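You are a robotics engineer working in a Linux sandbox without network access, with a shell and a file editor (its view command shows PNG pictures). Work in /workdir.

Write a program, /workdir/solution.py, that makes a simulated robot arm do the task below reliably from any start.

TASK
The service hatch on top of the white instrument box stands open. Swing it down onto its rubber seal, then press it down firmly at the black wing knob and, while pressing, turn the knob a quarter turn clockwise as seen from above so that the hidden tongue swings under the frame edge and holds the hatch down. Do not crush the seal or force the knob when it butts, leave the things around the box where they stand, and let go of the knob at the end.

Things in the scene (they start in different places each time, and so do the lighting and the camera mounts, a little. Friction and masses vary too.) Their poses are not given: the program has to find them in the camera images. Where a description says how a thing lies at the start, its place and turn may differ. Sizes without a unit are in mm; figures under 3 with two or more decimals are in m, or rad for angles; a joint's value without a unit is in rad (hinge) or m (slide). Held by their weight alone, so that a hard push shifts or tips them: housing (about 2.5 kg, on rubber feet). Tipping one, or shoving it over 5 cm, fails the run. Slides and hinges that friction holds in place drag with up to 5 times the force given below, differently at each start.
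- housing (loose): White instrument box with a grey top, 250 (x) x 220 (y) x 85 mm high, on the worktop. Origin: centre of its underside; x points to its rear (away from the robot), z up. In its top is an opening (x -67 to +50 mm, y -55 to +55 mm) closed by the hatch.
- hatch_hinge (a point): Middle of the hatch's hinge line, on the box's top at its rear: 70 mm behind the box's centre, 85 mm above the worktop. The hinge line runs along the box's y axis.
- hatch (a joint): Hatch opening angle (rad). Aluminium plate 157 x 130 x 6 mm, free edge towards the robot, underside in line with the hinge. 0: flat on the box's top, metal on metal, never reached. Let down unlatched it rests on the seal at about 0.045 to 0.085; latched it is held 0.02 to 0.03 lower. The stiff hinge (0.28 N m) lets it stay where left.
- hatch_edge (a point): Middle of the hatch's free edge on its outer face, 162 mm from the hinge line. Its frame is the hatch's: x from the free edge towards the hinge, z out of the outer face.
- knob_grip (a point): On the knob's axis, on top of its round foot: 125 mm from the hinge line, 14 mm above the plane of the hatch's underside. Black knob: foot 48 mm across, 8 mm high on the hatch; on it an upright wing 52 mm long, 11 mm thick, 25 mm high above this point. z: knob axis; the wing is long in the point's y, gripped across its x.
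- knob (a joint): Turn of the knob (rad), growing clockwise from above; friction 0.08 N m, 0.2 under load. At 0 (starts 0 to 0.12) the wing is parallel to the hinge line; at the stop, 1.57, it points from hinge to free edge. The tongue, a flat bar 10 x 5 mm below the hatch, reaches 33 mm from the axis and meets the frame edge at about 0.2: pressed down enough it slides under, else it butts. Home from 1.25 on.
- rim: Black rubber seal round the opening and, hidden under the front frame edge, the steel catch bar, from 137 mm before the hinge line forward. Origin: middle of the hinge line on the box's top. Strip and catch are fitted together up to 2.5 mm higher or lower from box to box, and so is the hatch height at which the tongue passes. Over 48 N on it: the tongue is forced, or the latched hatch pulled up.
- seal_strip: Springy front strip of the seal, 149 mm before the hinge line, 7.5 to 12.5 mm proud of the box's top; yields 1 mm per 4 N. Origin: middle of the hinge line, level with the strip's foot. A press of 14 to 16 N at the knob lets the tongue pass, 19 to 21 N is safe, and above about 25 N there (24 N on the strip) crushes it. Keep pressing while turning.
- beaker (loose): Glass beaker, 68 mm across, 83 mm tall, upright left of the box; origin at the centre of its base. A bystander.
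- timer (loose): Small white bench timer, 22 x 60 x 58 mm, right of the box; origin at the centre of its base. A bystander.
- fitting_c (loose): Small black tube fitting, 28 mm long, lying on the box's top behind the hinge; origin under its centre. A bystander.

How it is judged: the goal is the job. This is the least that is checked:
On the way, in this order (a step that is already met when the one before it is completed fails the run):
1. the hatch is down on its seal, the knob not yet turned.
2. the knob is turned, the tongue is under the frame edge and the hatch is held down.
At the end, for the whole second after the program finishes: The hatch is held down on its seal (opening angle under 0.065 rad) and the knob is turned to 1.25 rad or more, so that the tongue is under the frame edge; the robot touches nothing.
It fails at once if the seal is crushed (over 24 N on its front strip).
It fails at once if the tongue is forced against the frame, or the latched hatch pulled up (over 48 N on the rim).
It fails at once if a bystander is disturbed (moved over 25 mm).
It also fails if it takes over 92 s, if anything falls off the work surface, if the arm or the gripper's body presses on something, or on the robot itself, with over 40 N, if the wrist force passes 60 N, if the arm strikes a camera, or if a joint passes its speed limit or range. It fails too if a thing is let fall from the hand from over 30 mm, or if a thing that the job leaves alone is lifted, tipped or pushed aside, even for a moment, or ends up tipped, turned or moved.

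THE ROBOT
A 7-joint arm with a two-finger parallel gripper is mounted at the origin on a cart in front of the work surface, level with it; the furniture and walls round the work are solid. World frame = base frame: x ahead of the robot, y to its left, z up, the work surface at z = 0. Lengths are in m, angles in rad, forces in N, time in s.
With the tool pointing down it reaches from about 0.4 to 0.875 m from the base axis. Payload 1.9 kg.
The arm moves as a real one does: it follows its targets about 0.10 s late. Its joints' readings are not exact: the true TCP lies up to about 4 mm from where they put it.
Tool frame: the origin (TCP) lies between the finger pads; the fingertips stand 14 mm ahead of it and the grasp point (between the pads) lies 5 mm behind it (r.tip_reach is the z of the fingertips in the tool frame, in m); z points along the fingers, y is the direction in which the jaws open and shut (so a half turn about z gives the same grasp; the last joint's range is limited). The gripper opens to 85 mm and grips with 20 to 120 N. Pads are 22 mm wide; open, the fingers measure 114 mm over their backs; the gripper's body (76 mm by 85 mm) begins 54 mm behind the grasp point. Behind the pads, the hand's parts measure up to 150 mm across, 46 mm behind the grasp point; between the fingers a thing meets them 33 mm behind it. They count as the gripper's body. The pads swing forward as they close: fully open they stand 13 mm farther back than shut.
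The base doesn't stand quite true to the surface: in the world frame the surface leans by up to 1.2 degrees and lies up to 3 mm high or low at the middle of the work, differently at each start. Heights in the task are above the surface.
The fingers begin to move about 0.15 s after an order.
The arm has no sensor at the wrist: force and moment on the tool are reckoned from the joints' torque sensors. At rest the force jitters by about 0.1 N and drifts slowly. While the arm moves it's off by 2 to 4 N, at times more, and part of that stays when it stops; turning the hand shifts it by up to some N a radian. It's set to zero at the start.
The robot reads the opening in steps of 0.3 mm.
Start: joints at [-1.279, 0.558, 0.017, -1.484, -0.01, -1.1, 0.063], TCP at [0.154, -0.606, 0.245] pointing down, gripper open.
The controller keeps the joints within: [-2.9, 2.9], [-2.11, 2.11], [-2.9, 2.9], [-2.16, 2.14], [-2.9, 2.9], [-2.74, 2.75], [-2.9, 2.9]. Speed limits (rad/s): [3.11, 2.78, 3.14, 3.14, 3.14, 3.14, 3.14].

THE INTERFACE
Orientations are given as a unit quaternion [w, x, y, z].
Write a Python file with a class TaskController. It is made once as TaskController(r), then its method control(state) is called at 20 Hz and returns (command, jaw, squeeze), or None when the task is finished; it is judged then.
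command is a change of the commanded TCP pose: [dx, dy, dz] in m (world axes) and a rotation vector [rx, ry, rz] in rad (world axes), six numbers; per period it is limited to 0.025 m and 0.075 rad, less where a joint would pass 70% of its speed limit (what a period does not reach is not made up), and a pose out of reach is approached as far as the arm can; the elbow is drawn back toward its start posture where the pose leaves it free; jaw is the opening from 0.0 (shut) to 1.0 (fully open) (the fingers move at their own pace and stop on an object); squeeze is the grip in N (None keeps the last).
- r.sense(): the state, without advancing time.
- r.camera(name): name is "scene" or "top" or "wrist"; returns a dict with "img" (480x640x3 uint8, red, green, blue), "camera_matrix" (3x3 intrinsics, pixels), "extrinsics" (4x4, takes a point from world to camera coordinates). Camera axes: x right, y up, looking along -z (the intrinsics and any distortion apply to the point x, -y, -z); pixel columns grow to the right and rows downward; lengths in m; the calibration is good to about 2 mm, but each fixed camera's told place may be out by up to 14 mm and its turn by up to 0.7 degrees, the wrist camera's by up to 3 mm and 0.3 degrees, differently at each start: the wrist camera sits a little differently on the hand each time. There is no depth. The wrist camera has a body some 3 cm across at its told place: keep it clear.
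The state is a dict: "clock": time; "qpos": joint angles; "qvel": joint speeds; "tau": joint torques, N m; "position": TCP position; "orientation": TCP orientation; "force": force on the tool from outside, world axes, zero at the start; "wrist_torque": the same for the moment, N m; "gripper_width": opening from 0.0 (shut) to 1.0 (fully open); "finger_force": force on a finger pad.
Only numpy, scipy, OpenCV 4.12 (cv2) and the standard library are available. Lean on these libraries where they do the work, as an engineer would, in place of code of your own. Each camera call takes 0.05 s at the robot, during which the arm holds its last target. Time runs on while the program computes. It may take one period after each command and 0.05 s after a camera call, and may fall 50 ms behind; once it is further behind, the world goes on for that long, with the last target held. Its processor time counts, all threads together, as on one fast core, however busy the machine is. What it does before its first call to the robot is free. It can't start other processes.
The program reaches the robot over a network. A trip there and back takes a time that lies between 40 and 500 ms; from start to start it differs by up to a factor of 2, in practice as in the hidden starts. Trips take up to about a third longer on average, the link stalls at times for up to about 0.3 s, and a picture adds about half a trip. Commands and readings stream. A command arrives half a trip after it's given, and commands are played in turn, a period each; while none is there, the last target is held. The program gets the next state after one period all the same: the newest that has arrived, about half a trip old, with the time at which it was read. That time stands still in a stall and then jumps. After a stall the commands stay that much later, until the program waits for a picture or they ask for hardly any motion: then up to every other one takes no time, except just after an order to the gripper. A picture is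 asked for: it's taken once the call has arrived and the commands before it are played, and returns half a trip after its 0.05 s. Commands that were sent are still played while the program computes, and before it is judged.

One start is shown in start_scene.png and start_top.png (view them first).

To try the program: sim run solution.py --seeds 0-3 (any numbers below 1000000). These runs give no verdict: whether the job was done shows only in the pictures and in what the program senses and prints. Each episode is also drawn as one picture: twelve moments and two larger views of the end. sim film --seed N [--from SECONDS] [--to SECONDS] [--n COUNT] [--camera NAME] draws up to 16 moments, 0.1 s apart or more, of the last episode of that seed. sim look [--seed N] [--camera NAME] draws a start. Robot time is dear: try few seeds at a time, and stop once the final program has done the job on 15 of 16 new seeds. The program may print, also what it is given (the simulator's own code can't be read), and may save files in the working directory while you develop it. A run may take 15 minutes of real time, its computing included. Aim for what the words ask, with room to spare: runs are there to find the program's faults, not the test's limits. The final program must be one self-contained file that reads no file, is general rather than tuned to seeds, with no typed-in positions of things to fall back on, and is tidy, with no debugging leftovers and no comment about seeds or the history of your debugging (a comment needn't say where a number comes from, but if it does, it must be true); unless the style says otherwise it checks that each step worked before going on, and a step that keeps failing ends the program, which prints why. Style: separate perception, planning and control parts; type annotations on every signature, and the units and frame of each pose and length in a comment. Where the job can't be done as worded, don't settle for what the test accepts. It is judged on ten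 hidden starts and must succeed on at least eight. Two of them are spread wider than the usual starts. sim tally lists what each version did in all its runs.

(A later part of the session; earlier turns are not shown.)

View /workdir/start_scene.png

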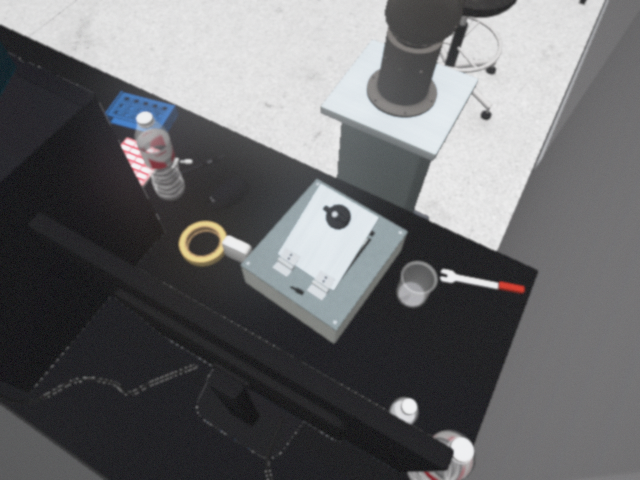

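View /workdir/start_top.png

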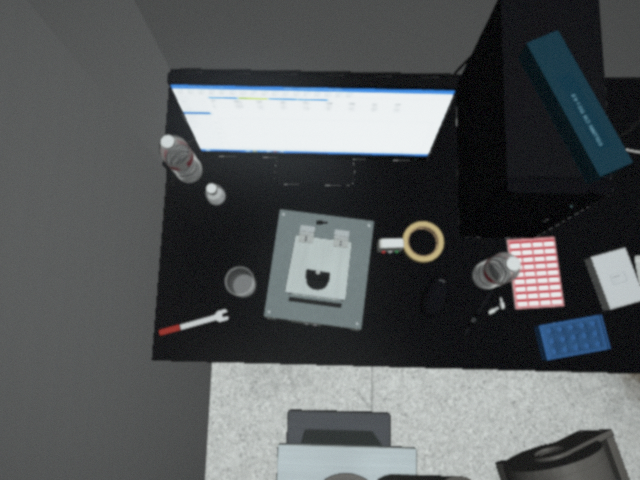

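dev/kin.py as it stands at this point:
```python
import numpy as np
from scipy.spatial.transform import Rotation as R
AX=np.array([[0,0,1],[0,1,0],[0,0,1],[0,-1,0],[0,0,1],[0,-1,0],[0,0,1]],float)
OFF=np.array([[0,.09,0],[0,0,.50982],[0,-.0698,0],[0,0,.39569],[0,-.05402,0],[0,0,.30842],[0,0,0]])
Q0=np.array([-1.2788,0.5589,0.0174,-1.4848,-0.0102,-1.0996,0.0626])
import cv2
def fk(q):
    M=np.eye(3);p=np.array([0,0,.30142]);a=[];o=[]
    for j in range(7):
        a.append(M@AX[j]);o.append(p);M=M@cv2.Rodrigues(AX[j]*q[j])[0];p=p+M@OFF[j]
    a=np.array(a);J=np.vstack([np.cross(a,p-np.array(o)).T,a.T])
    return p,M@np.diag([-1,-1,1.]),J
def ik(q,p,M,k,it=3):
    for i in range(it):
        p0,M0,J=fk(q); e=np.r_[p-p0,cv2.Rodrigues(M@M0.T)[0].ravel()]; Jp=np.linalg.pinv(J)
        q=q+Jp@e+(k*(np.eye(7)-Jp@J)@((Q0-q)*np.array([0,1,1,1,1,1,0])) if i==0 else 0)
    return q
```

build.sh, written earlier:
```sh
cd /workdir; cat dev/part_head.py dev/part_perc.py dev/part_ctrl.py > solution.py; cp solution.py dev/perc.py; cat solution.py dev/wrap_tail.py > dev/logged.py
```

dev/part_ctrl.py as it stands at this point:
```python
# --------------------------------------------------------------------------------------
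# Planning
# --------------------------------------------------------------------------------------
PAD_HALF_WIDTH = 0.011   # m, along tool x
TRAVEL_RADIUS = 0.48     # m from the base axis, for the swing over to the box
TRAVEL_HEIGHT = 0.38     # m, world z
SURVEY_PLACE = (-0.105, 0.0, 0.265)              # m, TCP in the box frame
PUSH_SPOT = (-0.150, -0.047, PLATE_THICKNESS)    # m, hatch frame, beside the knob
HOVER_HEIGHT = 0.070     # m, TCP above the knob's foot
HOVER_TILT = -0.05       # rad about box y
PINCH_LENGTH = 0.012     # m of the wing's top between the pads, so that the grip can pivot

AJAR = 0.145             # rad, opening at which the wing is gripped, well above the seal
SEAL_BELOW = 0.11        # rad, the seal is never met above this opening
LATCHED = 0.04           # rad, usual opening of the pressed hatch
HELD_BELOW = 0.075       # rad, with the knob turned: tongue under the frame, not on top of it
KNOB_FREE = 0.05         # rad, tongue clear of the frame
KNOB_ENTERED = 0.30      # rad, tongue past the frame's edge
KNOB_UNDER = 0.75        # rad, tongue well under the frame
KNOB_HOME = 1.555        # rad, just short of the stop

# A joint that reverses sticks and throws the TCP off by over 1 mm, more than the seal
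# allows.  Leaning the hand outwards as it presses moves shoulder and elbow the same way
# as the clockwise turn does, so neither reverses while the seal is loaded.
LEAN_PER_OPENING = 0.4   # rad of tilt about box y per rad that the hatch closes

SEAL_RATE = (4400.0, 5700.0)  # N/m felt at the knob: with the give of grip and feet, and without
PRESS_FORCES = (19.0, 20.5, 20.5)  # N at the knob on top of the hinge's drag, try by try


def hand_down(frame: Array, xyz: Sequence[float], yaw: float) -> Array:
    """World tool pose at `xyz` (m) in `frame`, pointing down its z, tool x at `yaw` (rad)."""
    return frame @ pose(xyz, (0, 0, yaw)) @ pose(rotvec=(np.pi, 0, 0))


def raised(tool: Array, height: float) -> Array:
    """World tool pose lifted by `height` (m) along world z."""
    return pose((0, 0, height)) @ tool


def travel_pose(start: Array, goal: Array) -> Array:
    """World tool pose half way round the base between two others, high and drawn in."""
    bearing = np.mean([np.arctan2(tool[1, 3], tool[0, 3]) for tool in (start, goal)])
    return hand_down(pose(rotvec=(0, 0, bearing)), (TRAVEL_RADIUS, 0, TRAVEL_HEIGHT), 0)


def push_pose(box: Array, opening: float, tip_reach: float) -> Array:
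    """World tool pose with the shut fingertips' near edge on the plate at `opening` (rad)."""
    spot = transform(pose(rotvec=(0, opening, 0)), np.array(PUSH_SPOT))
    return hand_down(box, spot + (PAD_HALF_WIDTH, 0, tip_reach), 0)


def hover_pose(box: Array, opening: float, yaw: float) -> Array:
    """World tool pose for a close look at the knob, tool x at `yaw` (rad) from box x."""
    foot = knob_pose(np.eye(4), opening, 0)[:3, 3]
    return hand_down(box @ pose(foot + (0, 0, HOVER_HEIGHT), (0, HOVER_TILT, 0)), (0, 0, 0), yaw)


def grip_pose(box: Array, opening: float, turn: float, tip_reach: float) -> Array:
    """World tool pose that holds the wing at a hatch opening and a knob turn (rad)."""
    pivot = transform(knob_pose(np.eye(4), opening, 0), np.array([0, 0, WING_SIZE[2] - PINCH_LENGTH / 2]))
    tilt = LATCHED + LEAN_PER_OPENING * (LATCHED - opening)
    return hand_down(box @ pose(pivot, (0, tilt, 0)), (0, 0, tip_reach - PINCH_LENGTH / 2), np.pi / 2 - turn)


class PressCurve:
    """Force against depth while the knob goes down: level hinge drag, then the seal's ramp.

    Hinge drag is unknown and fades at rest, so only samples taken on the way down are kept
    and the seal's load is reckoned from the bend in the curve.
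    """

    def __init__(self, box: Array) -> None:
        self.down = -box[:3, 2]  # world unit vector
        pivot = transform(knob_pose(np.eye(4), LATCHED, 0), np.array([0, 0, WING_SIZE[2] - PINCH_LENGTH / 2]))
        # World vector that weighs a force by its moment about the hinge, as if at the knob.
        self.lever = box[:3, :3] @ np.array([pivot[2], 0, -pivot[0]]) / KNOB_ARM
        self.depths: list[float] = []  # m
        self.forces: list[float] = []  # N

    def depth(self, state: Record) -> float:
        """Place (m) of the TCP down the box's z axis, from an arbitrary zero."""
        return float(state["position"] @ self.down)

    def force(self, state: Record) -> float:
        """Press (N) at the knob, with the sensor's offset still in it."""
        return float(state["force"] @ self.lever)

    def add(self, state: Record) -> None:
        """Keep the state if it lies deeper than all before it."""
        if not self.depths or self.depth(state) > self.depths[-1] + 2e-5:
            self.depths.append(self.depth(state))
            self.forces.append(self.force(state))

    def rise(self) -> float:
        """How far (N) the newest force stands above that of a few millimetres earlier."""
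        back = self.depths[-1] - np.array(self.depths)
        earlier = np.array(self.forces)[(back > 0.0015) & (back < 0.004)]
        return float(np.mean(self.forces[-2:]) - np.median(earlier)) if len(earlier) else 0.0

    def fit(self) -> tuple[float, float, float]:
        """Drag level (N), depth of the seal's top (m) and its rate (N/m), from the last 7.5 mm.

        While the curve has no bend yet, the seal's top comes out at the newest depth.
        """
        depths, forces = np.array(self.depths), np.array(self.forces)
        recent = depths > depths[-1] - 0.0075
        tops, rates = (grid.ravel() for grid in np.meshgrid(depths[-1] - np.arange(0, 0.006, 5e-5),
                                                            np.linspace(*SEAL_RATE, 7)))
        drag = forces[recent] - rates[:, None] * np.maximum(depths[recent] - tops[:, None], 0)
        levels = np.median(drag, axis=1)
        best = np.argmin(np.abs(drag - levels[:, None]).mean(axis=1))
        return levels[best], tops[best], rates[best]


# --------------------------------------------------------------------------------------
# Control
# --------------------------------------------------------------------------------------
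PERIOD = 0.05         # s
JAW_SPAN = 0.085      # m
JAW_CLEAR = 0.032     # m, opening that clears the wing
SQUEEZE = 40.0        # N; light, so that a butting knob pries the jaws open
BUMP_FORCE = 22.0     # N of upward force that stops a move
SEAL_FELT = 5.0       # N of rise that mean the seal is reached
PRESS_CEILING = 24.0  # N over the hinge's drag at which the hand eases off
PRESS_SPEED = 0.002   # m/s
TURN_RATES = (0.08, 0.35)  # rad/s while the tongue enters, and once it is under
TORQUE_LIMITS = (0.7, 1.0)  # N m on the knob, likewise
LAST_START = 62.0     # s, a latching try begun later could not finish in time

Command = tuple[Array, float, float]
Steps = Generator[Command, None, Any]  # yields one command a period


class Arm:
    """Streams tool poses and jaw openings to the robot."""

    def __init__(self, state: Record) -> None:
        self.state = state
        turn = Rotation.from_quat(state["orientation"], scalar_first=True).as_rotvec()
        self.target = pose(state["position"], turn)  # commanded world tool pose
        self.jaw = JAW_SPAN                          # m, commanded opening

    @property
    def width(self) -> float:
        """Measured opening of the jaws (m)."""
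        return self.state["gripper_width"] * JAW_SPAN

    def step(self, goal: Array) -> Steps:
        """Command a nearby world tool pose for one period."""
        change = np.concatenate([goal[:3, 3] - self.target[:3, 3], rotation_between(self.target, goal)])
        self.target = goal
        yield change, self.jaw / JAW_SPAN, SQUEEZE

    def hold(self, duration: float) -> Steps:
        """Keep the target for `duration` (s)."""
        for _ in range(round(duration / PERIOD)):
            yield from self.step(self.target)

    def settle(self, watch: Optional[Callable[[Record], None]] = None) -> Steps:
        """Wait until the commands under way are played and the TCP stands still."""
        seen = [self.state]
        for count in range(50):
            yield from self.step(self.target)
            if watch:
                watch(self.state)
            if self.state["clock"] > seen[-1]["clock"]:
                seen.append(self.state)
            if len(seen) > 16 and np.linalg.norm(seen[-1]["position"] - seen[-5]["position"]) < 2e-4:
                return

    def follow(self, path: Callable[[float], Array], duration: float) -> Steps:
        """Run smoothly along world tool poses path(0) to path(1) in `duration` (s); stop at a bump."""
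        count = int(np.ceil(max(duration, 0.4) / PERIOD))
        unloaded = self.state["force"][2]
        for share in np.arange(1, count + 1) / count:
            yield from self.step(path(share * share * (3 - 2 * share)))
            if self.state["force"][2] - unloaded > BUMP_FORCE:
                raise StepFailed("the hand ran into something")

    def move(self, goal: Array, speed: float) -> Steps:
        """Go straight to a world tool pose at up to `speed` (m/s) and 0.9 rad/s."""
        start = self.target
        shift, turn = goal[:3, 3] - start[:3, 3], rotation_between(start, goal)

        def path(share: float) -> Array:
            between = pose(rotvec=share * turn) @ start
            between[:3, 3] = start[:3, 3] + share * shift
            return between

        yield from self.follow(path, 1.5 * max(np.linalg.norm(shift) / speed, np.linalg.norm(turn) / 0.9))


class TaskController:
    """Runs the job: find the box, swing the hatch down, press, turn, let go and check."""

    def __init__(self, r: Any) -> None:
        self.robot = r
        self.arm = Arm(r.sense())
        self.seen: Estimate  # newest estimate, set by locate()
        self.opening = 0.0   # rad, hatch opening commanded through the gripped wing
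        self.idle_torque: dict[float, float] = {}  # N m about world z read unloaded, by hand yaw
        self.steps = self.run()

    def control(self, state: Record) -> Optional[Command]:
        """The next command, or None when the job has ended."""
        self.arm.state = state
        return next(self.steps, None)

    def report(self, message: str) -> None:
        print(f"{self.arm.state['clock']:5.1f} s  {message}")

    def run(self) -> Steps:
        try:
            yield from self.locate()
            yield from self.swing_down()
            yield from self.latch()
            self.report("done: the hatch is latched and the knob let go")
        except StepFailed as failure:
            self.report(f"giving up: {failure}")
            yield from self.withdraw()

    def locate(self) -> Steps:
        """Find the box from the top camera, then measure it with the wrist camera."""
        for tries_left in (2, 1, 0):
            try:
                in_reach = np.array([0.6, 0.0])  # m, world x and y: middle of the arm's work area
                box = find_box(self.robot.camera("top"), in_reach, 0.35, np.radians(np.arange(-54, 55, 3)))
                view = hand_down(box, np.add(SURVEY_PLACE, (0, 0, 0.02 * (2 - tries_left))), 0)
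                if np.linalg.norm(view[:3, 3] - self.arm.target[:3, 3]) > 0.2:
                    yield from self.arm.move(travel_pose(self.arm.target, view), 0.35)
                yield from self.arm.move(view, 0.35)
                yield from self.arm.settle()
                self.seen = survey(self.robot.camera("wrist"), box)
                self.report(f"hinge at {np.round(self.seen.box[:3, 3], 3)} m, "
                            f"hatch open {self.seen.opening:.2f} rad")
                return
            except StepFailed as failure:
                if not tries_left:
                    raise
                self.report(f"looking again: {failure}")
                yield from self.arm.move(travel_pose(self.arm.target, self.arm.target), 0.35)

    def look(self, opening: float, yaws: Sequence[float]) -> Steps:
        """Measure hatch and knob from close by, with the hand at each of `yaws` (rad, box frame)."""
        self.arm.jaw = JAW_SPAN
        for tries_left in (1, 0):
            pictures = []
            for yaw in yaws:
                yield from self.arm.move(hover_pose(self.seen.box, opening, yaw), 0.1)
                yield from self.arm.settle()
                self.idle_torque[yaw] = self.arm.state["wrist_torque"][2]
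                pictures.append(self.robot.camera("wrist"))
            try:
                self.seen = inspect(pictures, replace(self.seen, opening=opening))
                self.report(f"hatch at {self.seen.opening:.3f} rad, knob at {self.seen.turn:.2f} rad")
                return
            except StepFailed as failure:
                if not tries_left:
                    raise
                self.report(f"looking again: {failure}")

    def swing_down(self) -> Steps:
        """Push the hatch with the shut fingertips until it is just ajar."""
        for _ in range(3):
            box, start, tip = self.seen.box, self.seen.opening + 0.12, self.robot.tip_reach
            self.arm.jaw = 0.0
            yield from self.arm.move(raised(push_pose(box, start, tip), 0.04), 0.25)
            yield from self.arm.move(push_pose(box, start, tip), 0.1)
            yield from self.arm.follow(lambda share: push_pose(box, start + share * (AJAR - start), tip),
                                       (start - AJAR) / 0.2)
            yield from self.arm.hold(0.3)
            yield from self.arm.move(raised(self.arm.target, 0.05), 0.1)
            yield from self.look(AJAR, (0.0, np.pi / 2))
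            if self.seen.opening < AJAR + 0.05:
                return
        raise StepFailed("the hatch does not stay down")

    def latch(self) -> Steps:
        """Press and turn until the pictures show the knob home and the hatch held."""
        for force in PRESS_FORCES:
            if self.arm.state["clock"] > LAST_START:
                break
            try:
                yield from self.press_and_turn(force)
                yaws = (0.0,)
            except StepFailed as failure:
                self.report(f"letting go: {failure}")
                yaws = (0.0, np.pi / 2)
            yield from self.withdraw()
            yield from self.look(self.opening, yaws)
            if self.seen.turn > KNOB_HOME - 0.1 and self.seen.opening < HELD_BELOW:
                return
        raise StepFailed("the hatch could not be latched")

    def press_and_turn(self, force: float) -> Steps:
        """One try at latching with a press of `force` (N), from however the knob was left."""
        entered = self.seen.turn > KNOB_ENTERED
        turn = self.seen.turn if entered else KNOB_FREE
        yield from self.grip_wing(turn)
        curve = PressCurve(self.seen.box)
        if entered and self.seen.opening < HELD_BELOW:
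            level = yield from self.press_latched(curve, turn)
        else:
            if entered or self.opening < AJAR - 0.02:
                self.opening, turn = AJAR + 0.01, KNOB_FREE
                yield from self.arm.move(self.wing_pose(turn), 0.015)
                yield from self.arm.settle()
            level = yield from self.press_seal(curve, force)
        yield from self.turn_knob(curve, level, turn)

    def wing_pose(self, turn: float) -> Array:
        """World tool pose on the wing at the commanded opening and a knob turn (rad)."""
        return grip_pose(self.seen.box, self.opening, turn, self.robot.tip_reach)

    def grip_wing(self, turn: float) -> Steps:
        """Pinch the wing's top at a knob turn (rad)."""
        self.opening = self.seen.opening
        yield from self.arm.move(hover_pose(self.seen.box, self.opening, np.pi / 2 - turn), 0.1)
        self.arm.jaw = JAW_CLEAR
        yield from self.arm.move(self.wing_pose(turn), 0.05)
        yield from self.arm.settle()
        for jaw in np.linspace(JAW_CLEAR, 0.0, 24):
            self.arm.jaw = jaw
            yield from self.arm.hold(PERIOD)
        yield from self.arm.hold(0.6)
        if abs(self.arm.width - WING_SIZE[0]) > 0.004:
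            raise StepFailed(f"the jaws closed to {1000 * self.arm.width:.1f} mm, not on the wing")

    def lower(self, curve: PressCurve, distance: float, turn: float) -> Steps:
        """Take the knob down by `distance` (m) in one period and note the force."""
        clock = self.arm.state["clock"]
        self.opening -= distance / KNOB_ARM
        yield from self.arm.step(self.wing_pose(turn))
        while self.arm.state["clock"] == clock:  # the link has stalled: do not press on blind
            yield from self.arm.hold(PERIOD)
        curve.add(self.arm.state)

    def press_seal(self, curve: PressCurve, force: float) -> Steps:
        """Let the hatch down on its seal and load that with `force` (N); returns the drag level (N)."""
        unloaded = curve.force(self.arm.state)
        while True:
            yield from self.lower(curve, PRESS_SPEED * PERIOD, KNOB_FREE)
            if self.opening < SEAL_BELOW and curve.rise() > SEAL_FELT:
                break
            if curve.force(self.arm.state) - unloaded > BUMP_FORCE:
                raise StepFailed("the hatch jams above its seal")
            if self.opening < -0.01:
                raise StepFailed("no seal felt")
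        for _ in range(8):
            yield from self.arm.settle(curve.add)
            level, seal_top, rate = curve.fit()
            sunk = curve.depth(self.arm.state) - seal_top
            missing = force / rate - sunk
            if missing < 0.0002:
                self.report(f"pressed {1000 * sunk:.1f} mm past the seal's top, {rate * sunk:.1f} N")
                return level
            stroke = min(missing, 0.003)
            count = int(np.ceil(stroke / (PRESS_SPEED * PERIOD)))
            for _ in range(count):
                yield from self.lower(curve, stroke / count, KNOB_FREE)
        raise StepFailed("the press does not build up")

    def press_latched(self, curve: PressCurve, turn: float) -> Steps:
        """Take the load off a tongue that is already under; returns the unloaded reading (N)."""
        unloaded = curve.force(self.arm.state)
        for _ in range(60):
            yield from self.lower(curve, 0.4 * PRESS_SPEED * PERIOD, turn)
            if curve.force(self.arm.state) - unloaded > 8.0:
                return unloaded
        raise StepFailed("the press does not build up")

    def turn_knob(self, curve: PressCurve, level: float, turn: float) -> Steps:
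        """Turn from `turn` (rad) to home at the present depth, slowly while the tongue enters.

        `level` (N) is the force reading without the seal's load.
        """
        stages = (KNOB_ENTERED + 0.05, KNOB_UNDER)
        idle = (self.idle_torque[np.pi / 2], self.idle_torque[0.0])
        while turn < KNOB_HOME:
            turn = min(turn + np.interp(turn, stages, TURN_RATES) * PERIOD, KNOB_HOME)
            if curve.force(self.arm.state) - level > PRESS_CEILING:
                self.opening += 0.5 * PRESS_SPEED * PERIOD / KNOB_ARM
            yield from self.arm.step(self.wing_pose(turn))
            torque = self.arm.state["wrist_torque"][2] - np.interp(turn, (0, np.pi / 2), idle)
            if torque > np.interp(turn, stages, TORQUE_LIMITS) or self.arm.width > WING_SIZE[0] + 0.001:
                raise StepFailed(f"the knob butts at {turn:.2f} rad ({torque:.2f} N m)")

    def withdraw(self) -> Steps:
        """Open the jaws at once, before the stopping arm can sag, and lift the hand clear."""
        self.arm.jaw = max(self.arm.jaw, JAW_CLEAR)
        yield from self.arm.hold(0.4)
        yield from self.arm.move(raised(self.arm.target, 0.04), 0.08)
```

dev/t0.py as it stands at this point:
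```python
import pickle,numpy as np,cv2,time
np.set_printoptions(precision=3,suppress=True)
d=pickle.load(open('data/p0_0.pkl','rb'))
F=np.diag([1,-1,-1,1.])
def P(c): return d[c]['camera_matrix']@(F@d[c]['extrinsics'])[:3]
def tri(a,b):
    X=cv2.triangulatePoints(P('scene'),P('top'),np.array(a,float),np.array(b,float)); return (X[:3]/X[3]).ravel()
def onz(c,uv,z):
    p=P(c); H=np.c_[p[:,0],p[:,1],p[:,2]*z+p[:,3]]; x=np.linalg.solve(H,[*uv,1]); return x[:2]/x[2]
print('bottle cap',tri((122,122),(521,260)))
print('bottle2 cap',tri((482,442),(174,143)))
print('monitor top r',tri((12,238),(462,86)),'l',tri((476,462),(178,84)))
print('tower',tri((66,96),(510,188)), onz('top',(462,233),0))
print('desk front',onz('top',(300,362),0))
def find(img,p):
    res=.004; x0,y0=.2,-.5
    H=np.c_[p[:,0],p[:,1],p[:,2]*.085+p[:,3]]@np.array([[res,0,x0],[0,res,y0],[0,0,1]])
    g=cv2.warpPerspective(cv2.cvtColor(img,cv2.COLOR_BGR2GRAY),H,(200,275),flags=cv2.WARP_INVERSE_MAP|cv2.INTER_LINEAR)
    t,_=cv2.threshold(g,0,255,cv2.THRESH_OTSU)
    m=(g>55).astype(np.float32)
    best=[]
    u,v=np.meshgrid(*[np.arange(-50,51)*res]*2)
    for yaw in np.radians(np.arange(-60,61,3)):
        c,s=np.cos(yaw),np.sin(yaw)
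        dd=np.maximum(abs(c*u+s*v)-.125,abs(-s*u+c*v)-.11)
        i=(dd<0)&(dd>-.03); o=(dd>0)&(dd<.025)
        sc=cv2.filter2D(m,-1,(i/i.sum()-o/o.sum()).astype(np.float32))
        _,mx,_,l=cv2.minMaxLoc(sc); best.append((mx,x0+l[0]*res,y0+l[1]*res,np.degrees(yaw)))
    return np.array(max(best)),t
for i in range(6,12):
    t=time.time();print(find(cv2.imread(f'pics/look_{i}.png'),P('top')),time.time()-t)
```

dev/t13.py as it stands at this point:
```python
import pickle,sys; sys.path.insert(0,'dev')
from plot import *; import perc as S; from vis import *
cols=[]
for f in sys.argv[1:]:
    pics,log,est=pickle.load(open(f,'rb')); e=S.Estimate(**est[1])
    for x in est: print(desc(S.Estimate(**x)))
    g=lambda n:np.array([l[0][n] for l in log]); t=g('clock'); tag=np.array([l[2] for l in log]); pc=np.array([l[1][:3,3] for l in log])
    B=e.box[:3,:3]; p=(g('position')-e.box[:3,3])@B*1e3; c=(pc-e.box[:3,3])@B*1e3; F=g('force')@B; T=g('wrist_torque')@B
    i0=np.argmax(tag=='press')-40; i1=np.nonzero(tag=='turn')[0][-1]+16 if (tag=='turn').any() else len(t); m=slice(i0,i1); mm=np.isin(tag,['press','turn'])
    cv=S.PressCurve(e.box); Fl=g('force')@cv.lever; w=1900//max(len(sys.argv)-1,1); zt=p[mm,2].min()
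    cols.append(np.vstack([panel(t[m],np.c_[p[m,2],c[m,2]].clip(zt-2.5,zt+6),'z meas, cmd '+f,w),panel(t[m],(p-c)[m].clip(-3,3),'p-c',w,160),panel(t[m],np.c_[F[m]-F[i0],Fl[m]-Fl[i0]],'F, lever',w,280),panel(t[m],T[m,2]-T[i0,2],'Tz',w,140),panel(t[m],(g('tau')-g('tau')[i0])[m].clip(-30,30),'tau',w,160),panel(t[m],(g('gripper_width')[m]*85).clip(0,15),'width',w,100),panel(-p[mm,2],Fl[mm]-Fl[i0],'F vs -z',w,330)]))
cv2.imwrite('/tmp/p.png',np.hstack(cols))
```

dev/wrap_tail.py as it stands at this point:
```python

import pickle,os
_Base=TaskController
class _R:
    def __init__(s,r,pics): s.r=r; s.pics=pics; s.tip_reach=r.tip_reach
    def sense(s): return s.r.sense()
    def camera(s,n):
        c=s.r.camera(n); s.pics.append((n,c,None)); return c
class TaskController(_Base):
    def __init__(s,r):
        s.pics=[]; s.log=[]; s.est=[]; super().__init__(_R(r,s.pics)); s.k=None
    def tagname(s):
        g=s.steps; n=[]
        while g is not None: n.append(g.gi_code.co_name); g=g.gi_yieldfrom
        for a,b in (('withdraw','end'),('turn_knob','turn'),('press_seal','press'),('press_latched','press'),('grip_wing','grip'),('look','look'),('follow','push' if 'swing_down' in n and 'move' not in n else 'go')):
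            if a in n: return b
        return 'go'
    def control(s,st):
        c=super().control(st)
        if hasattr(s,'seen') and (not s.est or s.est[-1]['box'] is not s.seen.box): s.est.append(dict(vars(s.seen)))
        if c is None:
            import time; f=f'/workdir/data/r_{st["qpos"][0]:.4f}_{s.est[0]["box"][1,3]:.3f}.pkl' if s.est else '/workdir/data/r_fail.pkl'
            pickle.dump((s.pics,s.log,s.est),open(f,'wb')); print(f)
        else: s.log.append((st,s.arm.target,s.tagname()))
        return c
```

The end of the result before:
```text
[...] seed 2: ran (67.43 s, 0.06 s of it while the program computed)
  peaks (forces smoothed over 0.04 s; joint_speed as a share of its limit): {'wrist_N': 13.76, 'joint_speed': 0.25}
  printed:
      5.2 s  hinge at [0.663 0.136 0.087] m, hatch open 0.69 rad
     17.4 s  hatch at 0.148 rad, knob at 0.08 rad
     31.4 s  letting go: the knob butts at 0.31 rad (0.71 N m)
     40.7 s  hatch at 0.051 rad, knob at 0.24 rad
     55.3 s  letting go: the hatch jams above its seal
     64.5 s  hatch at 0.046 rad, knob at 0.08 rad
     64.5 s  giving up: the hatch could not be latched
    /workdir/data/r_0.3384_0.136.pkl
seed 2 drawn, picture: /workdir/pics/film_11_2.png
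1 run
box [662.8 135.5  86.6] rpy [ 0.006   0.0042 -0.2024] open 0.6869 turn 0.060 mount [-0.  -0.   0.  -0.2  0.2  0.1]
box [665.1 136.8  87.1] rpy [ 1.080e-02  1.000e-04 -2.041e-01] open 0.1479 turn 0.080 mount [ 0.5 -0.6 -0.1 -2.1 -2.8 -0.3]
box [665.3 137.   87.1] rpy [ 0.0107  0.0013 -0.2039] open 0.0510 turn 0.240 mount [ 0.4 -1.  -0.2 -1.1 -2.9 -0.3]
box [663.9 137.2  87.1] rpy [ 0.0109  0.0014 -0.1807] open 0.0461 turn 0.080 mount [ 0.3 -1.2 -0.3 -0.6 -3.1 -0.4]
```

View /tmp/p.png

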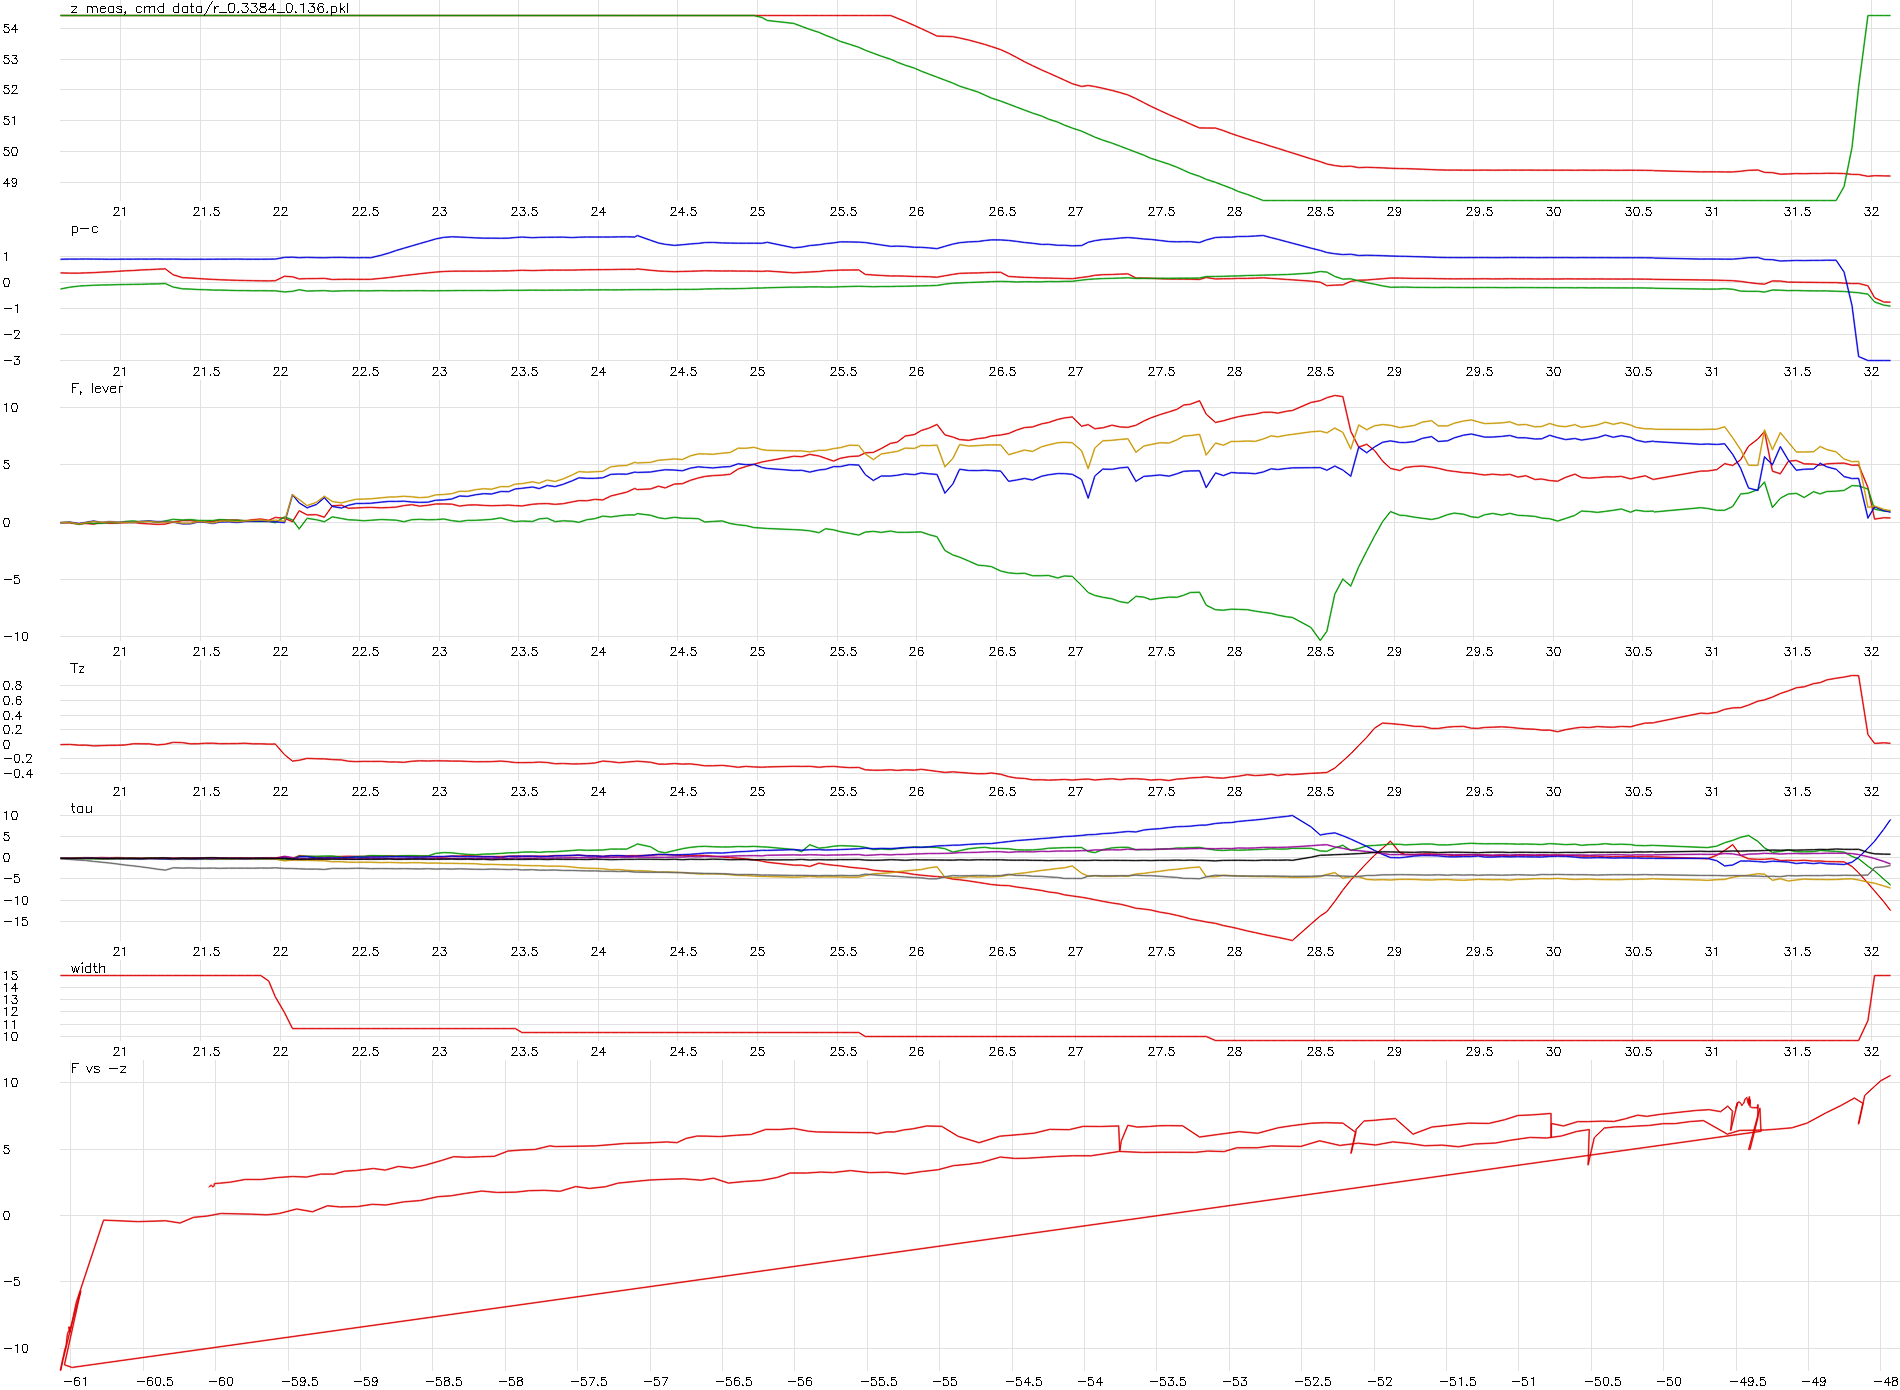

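```bash
cd /workdir; python3 - <<'E'
def sub(s,a,b):
    assert s.count(a)==1,a
    return s.replace(a,b)
s=open('dev/part_ctrl.py').read()
s=sub(s,"PRESS_FORCES = (19.0, 20.5, 20.5)  # N at","PRESS_FORCES = (19.0, 20.5)   # N at")
s=sub(s,"LAST_START = 62.0     # s, a latching try begun later could not finish in time\n","")
s=sub(s,'''            if self.arm.state["clock"] > LAST_START:
                break
''','')
s=sub(s,"SQUEEZE = 40.0        # N; light, so that a butting knob pries the jaws open","SQUEEZE = 40.0        # N")
s=sub(s," or self.arm.width > WING_SIZE[0] + 0.001","")
s=sub(s,"(KNOB_ENTERED + 0.05, KNOB_UNDER)","(KNOB_ENTERED + 0.12, KNOB_UNDER)")
s=sub(s,"KNOB_UNDER = 0.75 ","KNOB_UNDER = 0.80 ")
s=sub(s,"SEAL_FELT = 5.0 ","JAM_FORCE = 38.0      # N at the knob, more than hinge drag and seal together can ask\nSEAL_FELT = 5.0 ")
s=sub(s,'''    def __init__(self, box: Array) -> None:
        self.down''','''    def __init__(self, box: Array, unloaded: Record) -> None:
        """`box` is its world pose; `unloaded` a state in which the hand touches nothing."""
        self.zero = unloaded["force"]
        self.down''')
s=sub(s,'''        """Press (N) at the knob, with the sensor's offset still in it."""
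        return float(state["force"] @ self.lever)''','''        """Press (N) at the knob."""
        return float((state["force"] - self.zero) @ self.lever)''')
s=sub(s,'''        yield from self.grip_wing(turn)
        curve = PressCurve(self.seen.box)
''','''        yield from self.straddle_wing(turn)
        curve = PressCurve(self.seen.box, self.arm.state)
        yield from self.pinch_wing()
''')
s=sub(s,'''            level = yield from self.press_latched(curve, turn)
''','''            drag = 0.0
            yield from self.press_latched(curve, turn)
''')
s=sub(s,"self.opening, turn = AJAR + 0.01, KNOB_FREE","self.opening, turn = AJAR, KNOB_FREE")
s=sub(s,"self.wing_pose(turn), 0.015)","self.wing_pose(turn), 0.008)")
s=sub(s,"level = yield from self.press_seal(curve, force)\n        yield from self.turn_knob(curve, level, turn)","drag = yield from self.press_seal(curve, force)\n        yield from self.turn_knob(curve, drag, turn)")
s=sub(s,'''    def grip_wing(self, turn: float) -> Steps:
        """Pinch the wing's top at a knob turn (rad)."""''','''    def straddle_wing(self, turn: float) -> Steps:
        """Bring the open pads beside the wing's top, set for a knob turn (rad)."""''')
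s=sub(s,'''        for jaw in np.linspace''','''
    def pinch_wing(self) -> Steps:
        """Close the jaws gently and check that they hold the wing."""
        for jaw in np.linspace''')
s=sub(s,'''        curve.add(self.arm.state)
''','''        curve.add(self.arm.state)
        if curve.force(self.arm.state) > JAM_FORCE:
            raise StepFailed("the hatch jams")
''')
s=sub(s,'''        unloaded = curve.force(self.arm.state)
        while True:
            yield from self.lower(curve, PRESS_SPEED * PERIOD, KNOB_FREE)
            if self.opening < SEAL_BELOW and curve.rise() > SEAL_FELT:
                break
            if curve.force(self.arm.state) - unloaded > BUMP_FORCE:
                raise StepFailed("the hatch jams above its seal")
''','''        while self.opening > SEAL_BELOW or curve.rise() < SEAL_FELT:
            yield from self.lower(curve, PRESS_SPEED * PERIOD, KNOB_FREE)
''')
s=sub(s,"level, seal_top, rate = curve.fit()","drag, seal_top, rate = curve.fit()")
s=sub(s,'''past the seal's top, {rate * sunk:.1f} N")
                return level''','''past the seal's top: "
                            f"{rate * sunk:.1f} N on top of {drag:.1f} N drag")
                return drag''')
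s=sub(s,"returns the drag level (N)","returns the hinge's drag (N)")
s=sub(s,'''under; returns the unloaded reading (N)."""
        unloaded = curve.force(self.arm.state)
''','''under, the knob at `turn` (rad)."""
''')
s=sub(s,'''            if curve.force(self.arm.state) - unloaded > 8.0:
                return unloaded''','''            if curve.force(self.arm.state) > SEAL_FELT + 3.0:
                return''')
s=sub(s,"curve: PressCurve, level: float, turn","curve: PressCurve, drag: float, turn")
s=sub(s,"`level` (N) is the force reading without the seal's load.","`drag` (N) is the part of the press that the hinge takes.")
s=sub(s,"curve.force(self.arm.state) - level > PRESS_CEILING","curve.force(self.arm.state) - drag > PRESS_CEILING")
s=sub(s,"in_reach, 0.35,","in_reach, 0.4,")
open('dev/part_ctrl.py','w').write(s)
E
sed -i "s/('grip_wing','grip')/('straddle_wing','grip'),('pinch_wing','grip')/" dev/wrap_tail.py; sed -i 's/S.PressCurve(e.box)/S.PressCurve(e.box,log[i0][0])/' dev/t13.py; sh dev/build.sh
cat > dev/t18.py <<'E'
import sys; sys.path.insert(0,'dev')
from kin import *; import perc as S
np.set_printoptions(precision=2,suppress=True,linewidth=170)
for cx,cy,yaw,op in [(.46,0,0,.5),(.48,0,.5,.9),(.5,0,.3,.4),(.48,.1,-.6,.5),(.5,-.12,.6,.5),(.68,.28,-.6,1.),(.68,.28,.6,1.),(.66,-.08,.6,.7),(.55,.3,-.6,.5)]:
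    box=S.pose((cx,cy,.085),(0,0,yaw))@S.pose((.07,0,0))
    p,M,_=fk(Q0); arm=S.Arm(dict(position=p,orientation=R.from_matrix(M).as_quat(scalar_first=True),force=np.zeros(3)))
    q=Q0.copy(); out={}; vm=0; q7=[]
    def run(name,g):
        global q,vm
        for c in g:
            n=ik(q,arm.target[:3,3],arm.target[:3,:3],.03); vm=max(vm,abs(n-q).max()*20); q=n; out[name]=min(out.get(name,0),round(float(q[3]),3)); q7.append(q[6])
    v=S.hand_down(box,S.SURVEY_PLACE,0)
    run('go',arm.move(S.travel_pose(arm.target,v),.35)); run('go',arm.move(v,.35)); run('go',arm.hold(1))
    run('push',arm.move(S.push_pose(box,op+.12,.014),.1)); run('push',arm.follow(lambda s:S.push_pose(box,op+.12+s*(S.AJAR-op-.12),.014),3))
    run('h0',arm.move(S.hover_pose(box,S.AJAR,0),.1)); run('h0',arm.hold(1)); run('h90',arm.move(S.hover_pose(box,S.AJAR,np.pi/2),.1)); run('h90',arm.hold(1.4))
    run('grip',arm.move(S.grip_pose(box,S.AJAR,.05,.014),.05)); run('grip',arm.hold(2.8))
    run('press',arm.follow(lambda s:S.grip_pose(box,S.AJAR+s*(.06-S.AJAR),.05,.014),6)); qa=q.copy()
    run('press',arm.follow(lambda s:S.grip_pose(box,.06-.04*s,.05,.014),4)); dq=(q-qa)*1e3
    run('turn',arm.follow(lambda s:S.grip_pose(box,.02,.05+1.5*s,.014),8)); run('end',arm.move(S.hover_pose(box,.02,0),.1)); run('end',arm.hold(2))
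    print(cx,cy,yaw,out,'q7',round(min(q7),2),round(max(q7),2),'v',round(vm,2),'dq2,4',dq[[1,3]])
E
python3 dev/t18.py
for s in $(seq 100 123); do sim look --seed $s --camera top; done | sed 's/picture: //' > /tmp/looks
cat > dev/t19.py <<'E'
import sys,pickle,cv2,numpy as np; sys.path.insert(0,'dev')
import perc as S
c=pickle.load(open('data/p0_0.pkl','rb'))['top']; ims=[]
for f in open('/tmp/looks').read().split():
    im=cv2.imread(f); pic=dict(c,img=np.ascontiguousarray(im[...,::-1]))
    b=S.find_box(pic,np.array([.6,0]),.4,np.radians(np.arange(-54,55,3)))
    print(np.round(S.transform(b,np.array([-.07,0,0]))[:2],2),round(np.degrees(np.arctan2(b[1,0],b[0,0]))),end='; ')
    cv2.polylines(im,[cv2.convexHull(S.project(S.projection(pic)@b,S.PARTS[0]).astype(np.int32))],True,(0,0,255)); ims.append(im[130:390,180:480])
cv2.imwrite('/tmp/p.png',np.vstack([np.hstack(ims[i:i+6]) for i in range(0,24,6)]))
E
python3 dev/t19.py
```

View /tmp/p.png

```text
0.46 0 0 {'go': -1.907, 'push': -2.186, 'h0': -2.185, 'h90': -2.18, 'grip': -2.157, 'press': -2.133, 'turn': -2.115, 'end': -2.131} q7 -1.55 0.11 v 0.83 dq2,4 [14.49  4.71]
0.48 0 0.5 {'go': -1.854, 'push': -2.06, 'h0': -2.067, 'h90': -2.116, 'grip': -2.09, 'press': -2.071, 'turn': -2.057, 'end': -2.063} q7 -2.09 0.1 v 0.82 dq2,4 [14.71  3.44]
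0.5 0 0.3 {'go': -1.829, 'push': -2.046, 'h0': -2.045, 'h90': -2.086, 'grip': -2.06, 'press': -2.035, 'turn': -2.017, 'end': -2.033} q7 -1.85 0.1 v 0.82 dq2,4 [14.13  4.46]
0.48 0.1 -0.6 {'go': -1.853, 'push': -2.154, 'h0': -2.153, 'h90': -2.068, 'grip': -2.042, 'press': -2.025, 'turn': -2.012, 'end': -2.009} q7 -0.7 0.99 v 0.87 dq2,4 [10.46  2.91]
0.5 -0.12 0.6 {'go': -1.762, 'push': -1.907, 'h0': -1.949, 'h90': -2.005, 'grip': -1.979, 'press': -1.964, 'turn': -1.954, 'end': -1.948} q7 -2.45 0.1 v 0.81 dq2,4 [13.6   1.82]
0.68 0.28 -0.6 {'go': -1.774, 'push': -1.494, 'h0': -1.493, 'h90': -1.378, 'grip': -1.344, 'press': -1.323, 'turn': -1.312, 'end': -1.323} q7 -0.41 1.2 v 0.81 dq2,4 [7.25 2.87]
0.68 0.28 0.6 {'go': -1.767, 'push': -1.425, 'h0': -1.425, 'h90': -1.481, 'grip': -1.446, 'press': -1.398, 'turn': -1.371, 'end': -1.427} q7 -1.66 0.14 v 0.81 dq2,4 [11.35  7.96]
0.66 -0.08 0.6 {'go': -1.706, 'push': -1.524, 'h0': -1.577, 'h90': -1.642, 'grip': -1.609, 'press': -1.578, 'turn': -1.562, 'end': -1.582} q7 -2.24 0.1 v 0.8 dq2,4 [11.32  4.15]
0.55 0.3 -0.6 {'go': -1.791, 'push': -1.792, 'h0': -1.791, 'h90': -1.69, 'grip': -1.659, 'press': -1.644, 'turn': -1.636, 'end': -1.627} q7 -0.34 1.32 v 0.9 dq2,4 [7.3  1.31]
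[0.53 0.14] -6; [0.61 0.09] 6; [0.6  0.06] -9; [0.58 0.2 ] 12; [0.59 0.11] -24; [0.61 0.23] -3; [0.57 0.16] -24; [0.62 0.04] 9; [0.61 0.09] -30; [0.6  0.06] 6; [0.61 0.08] -3; [0.53 0.03] 21; [0.57 0.12] -48; [0.52 0.04] 0; [0.64 0.1 ] -12; [0.62 0.04] 15; [0.57 0.11] -27; [0.56 0.1 ] -24; [0.59 0.2 ] -3; [0.55 0.12] 33; [0.58 0.11] 24; [0.58 0.14] -9; [0.56 0.09] -21; [0.61 0.1 ] -21;
```

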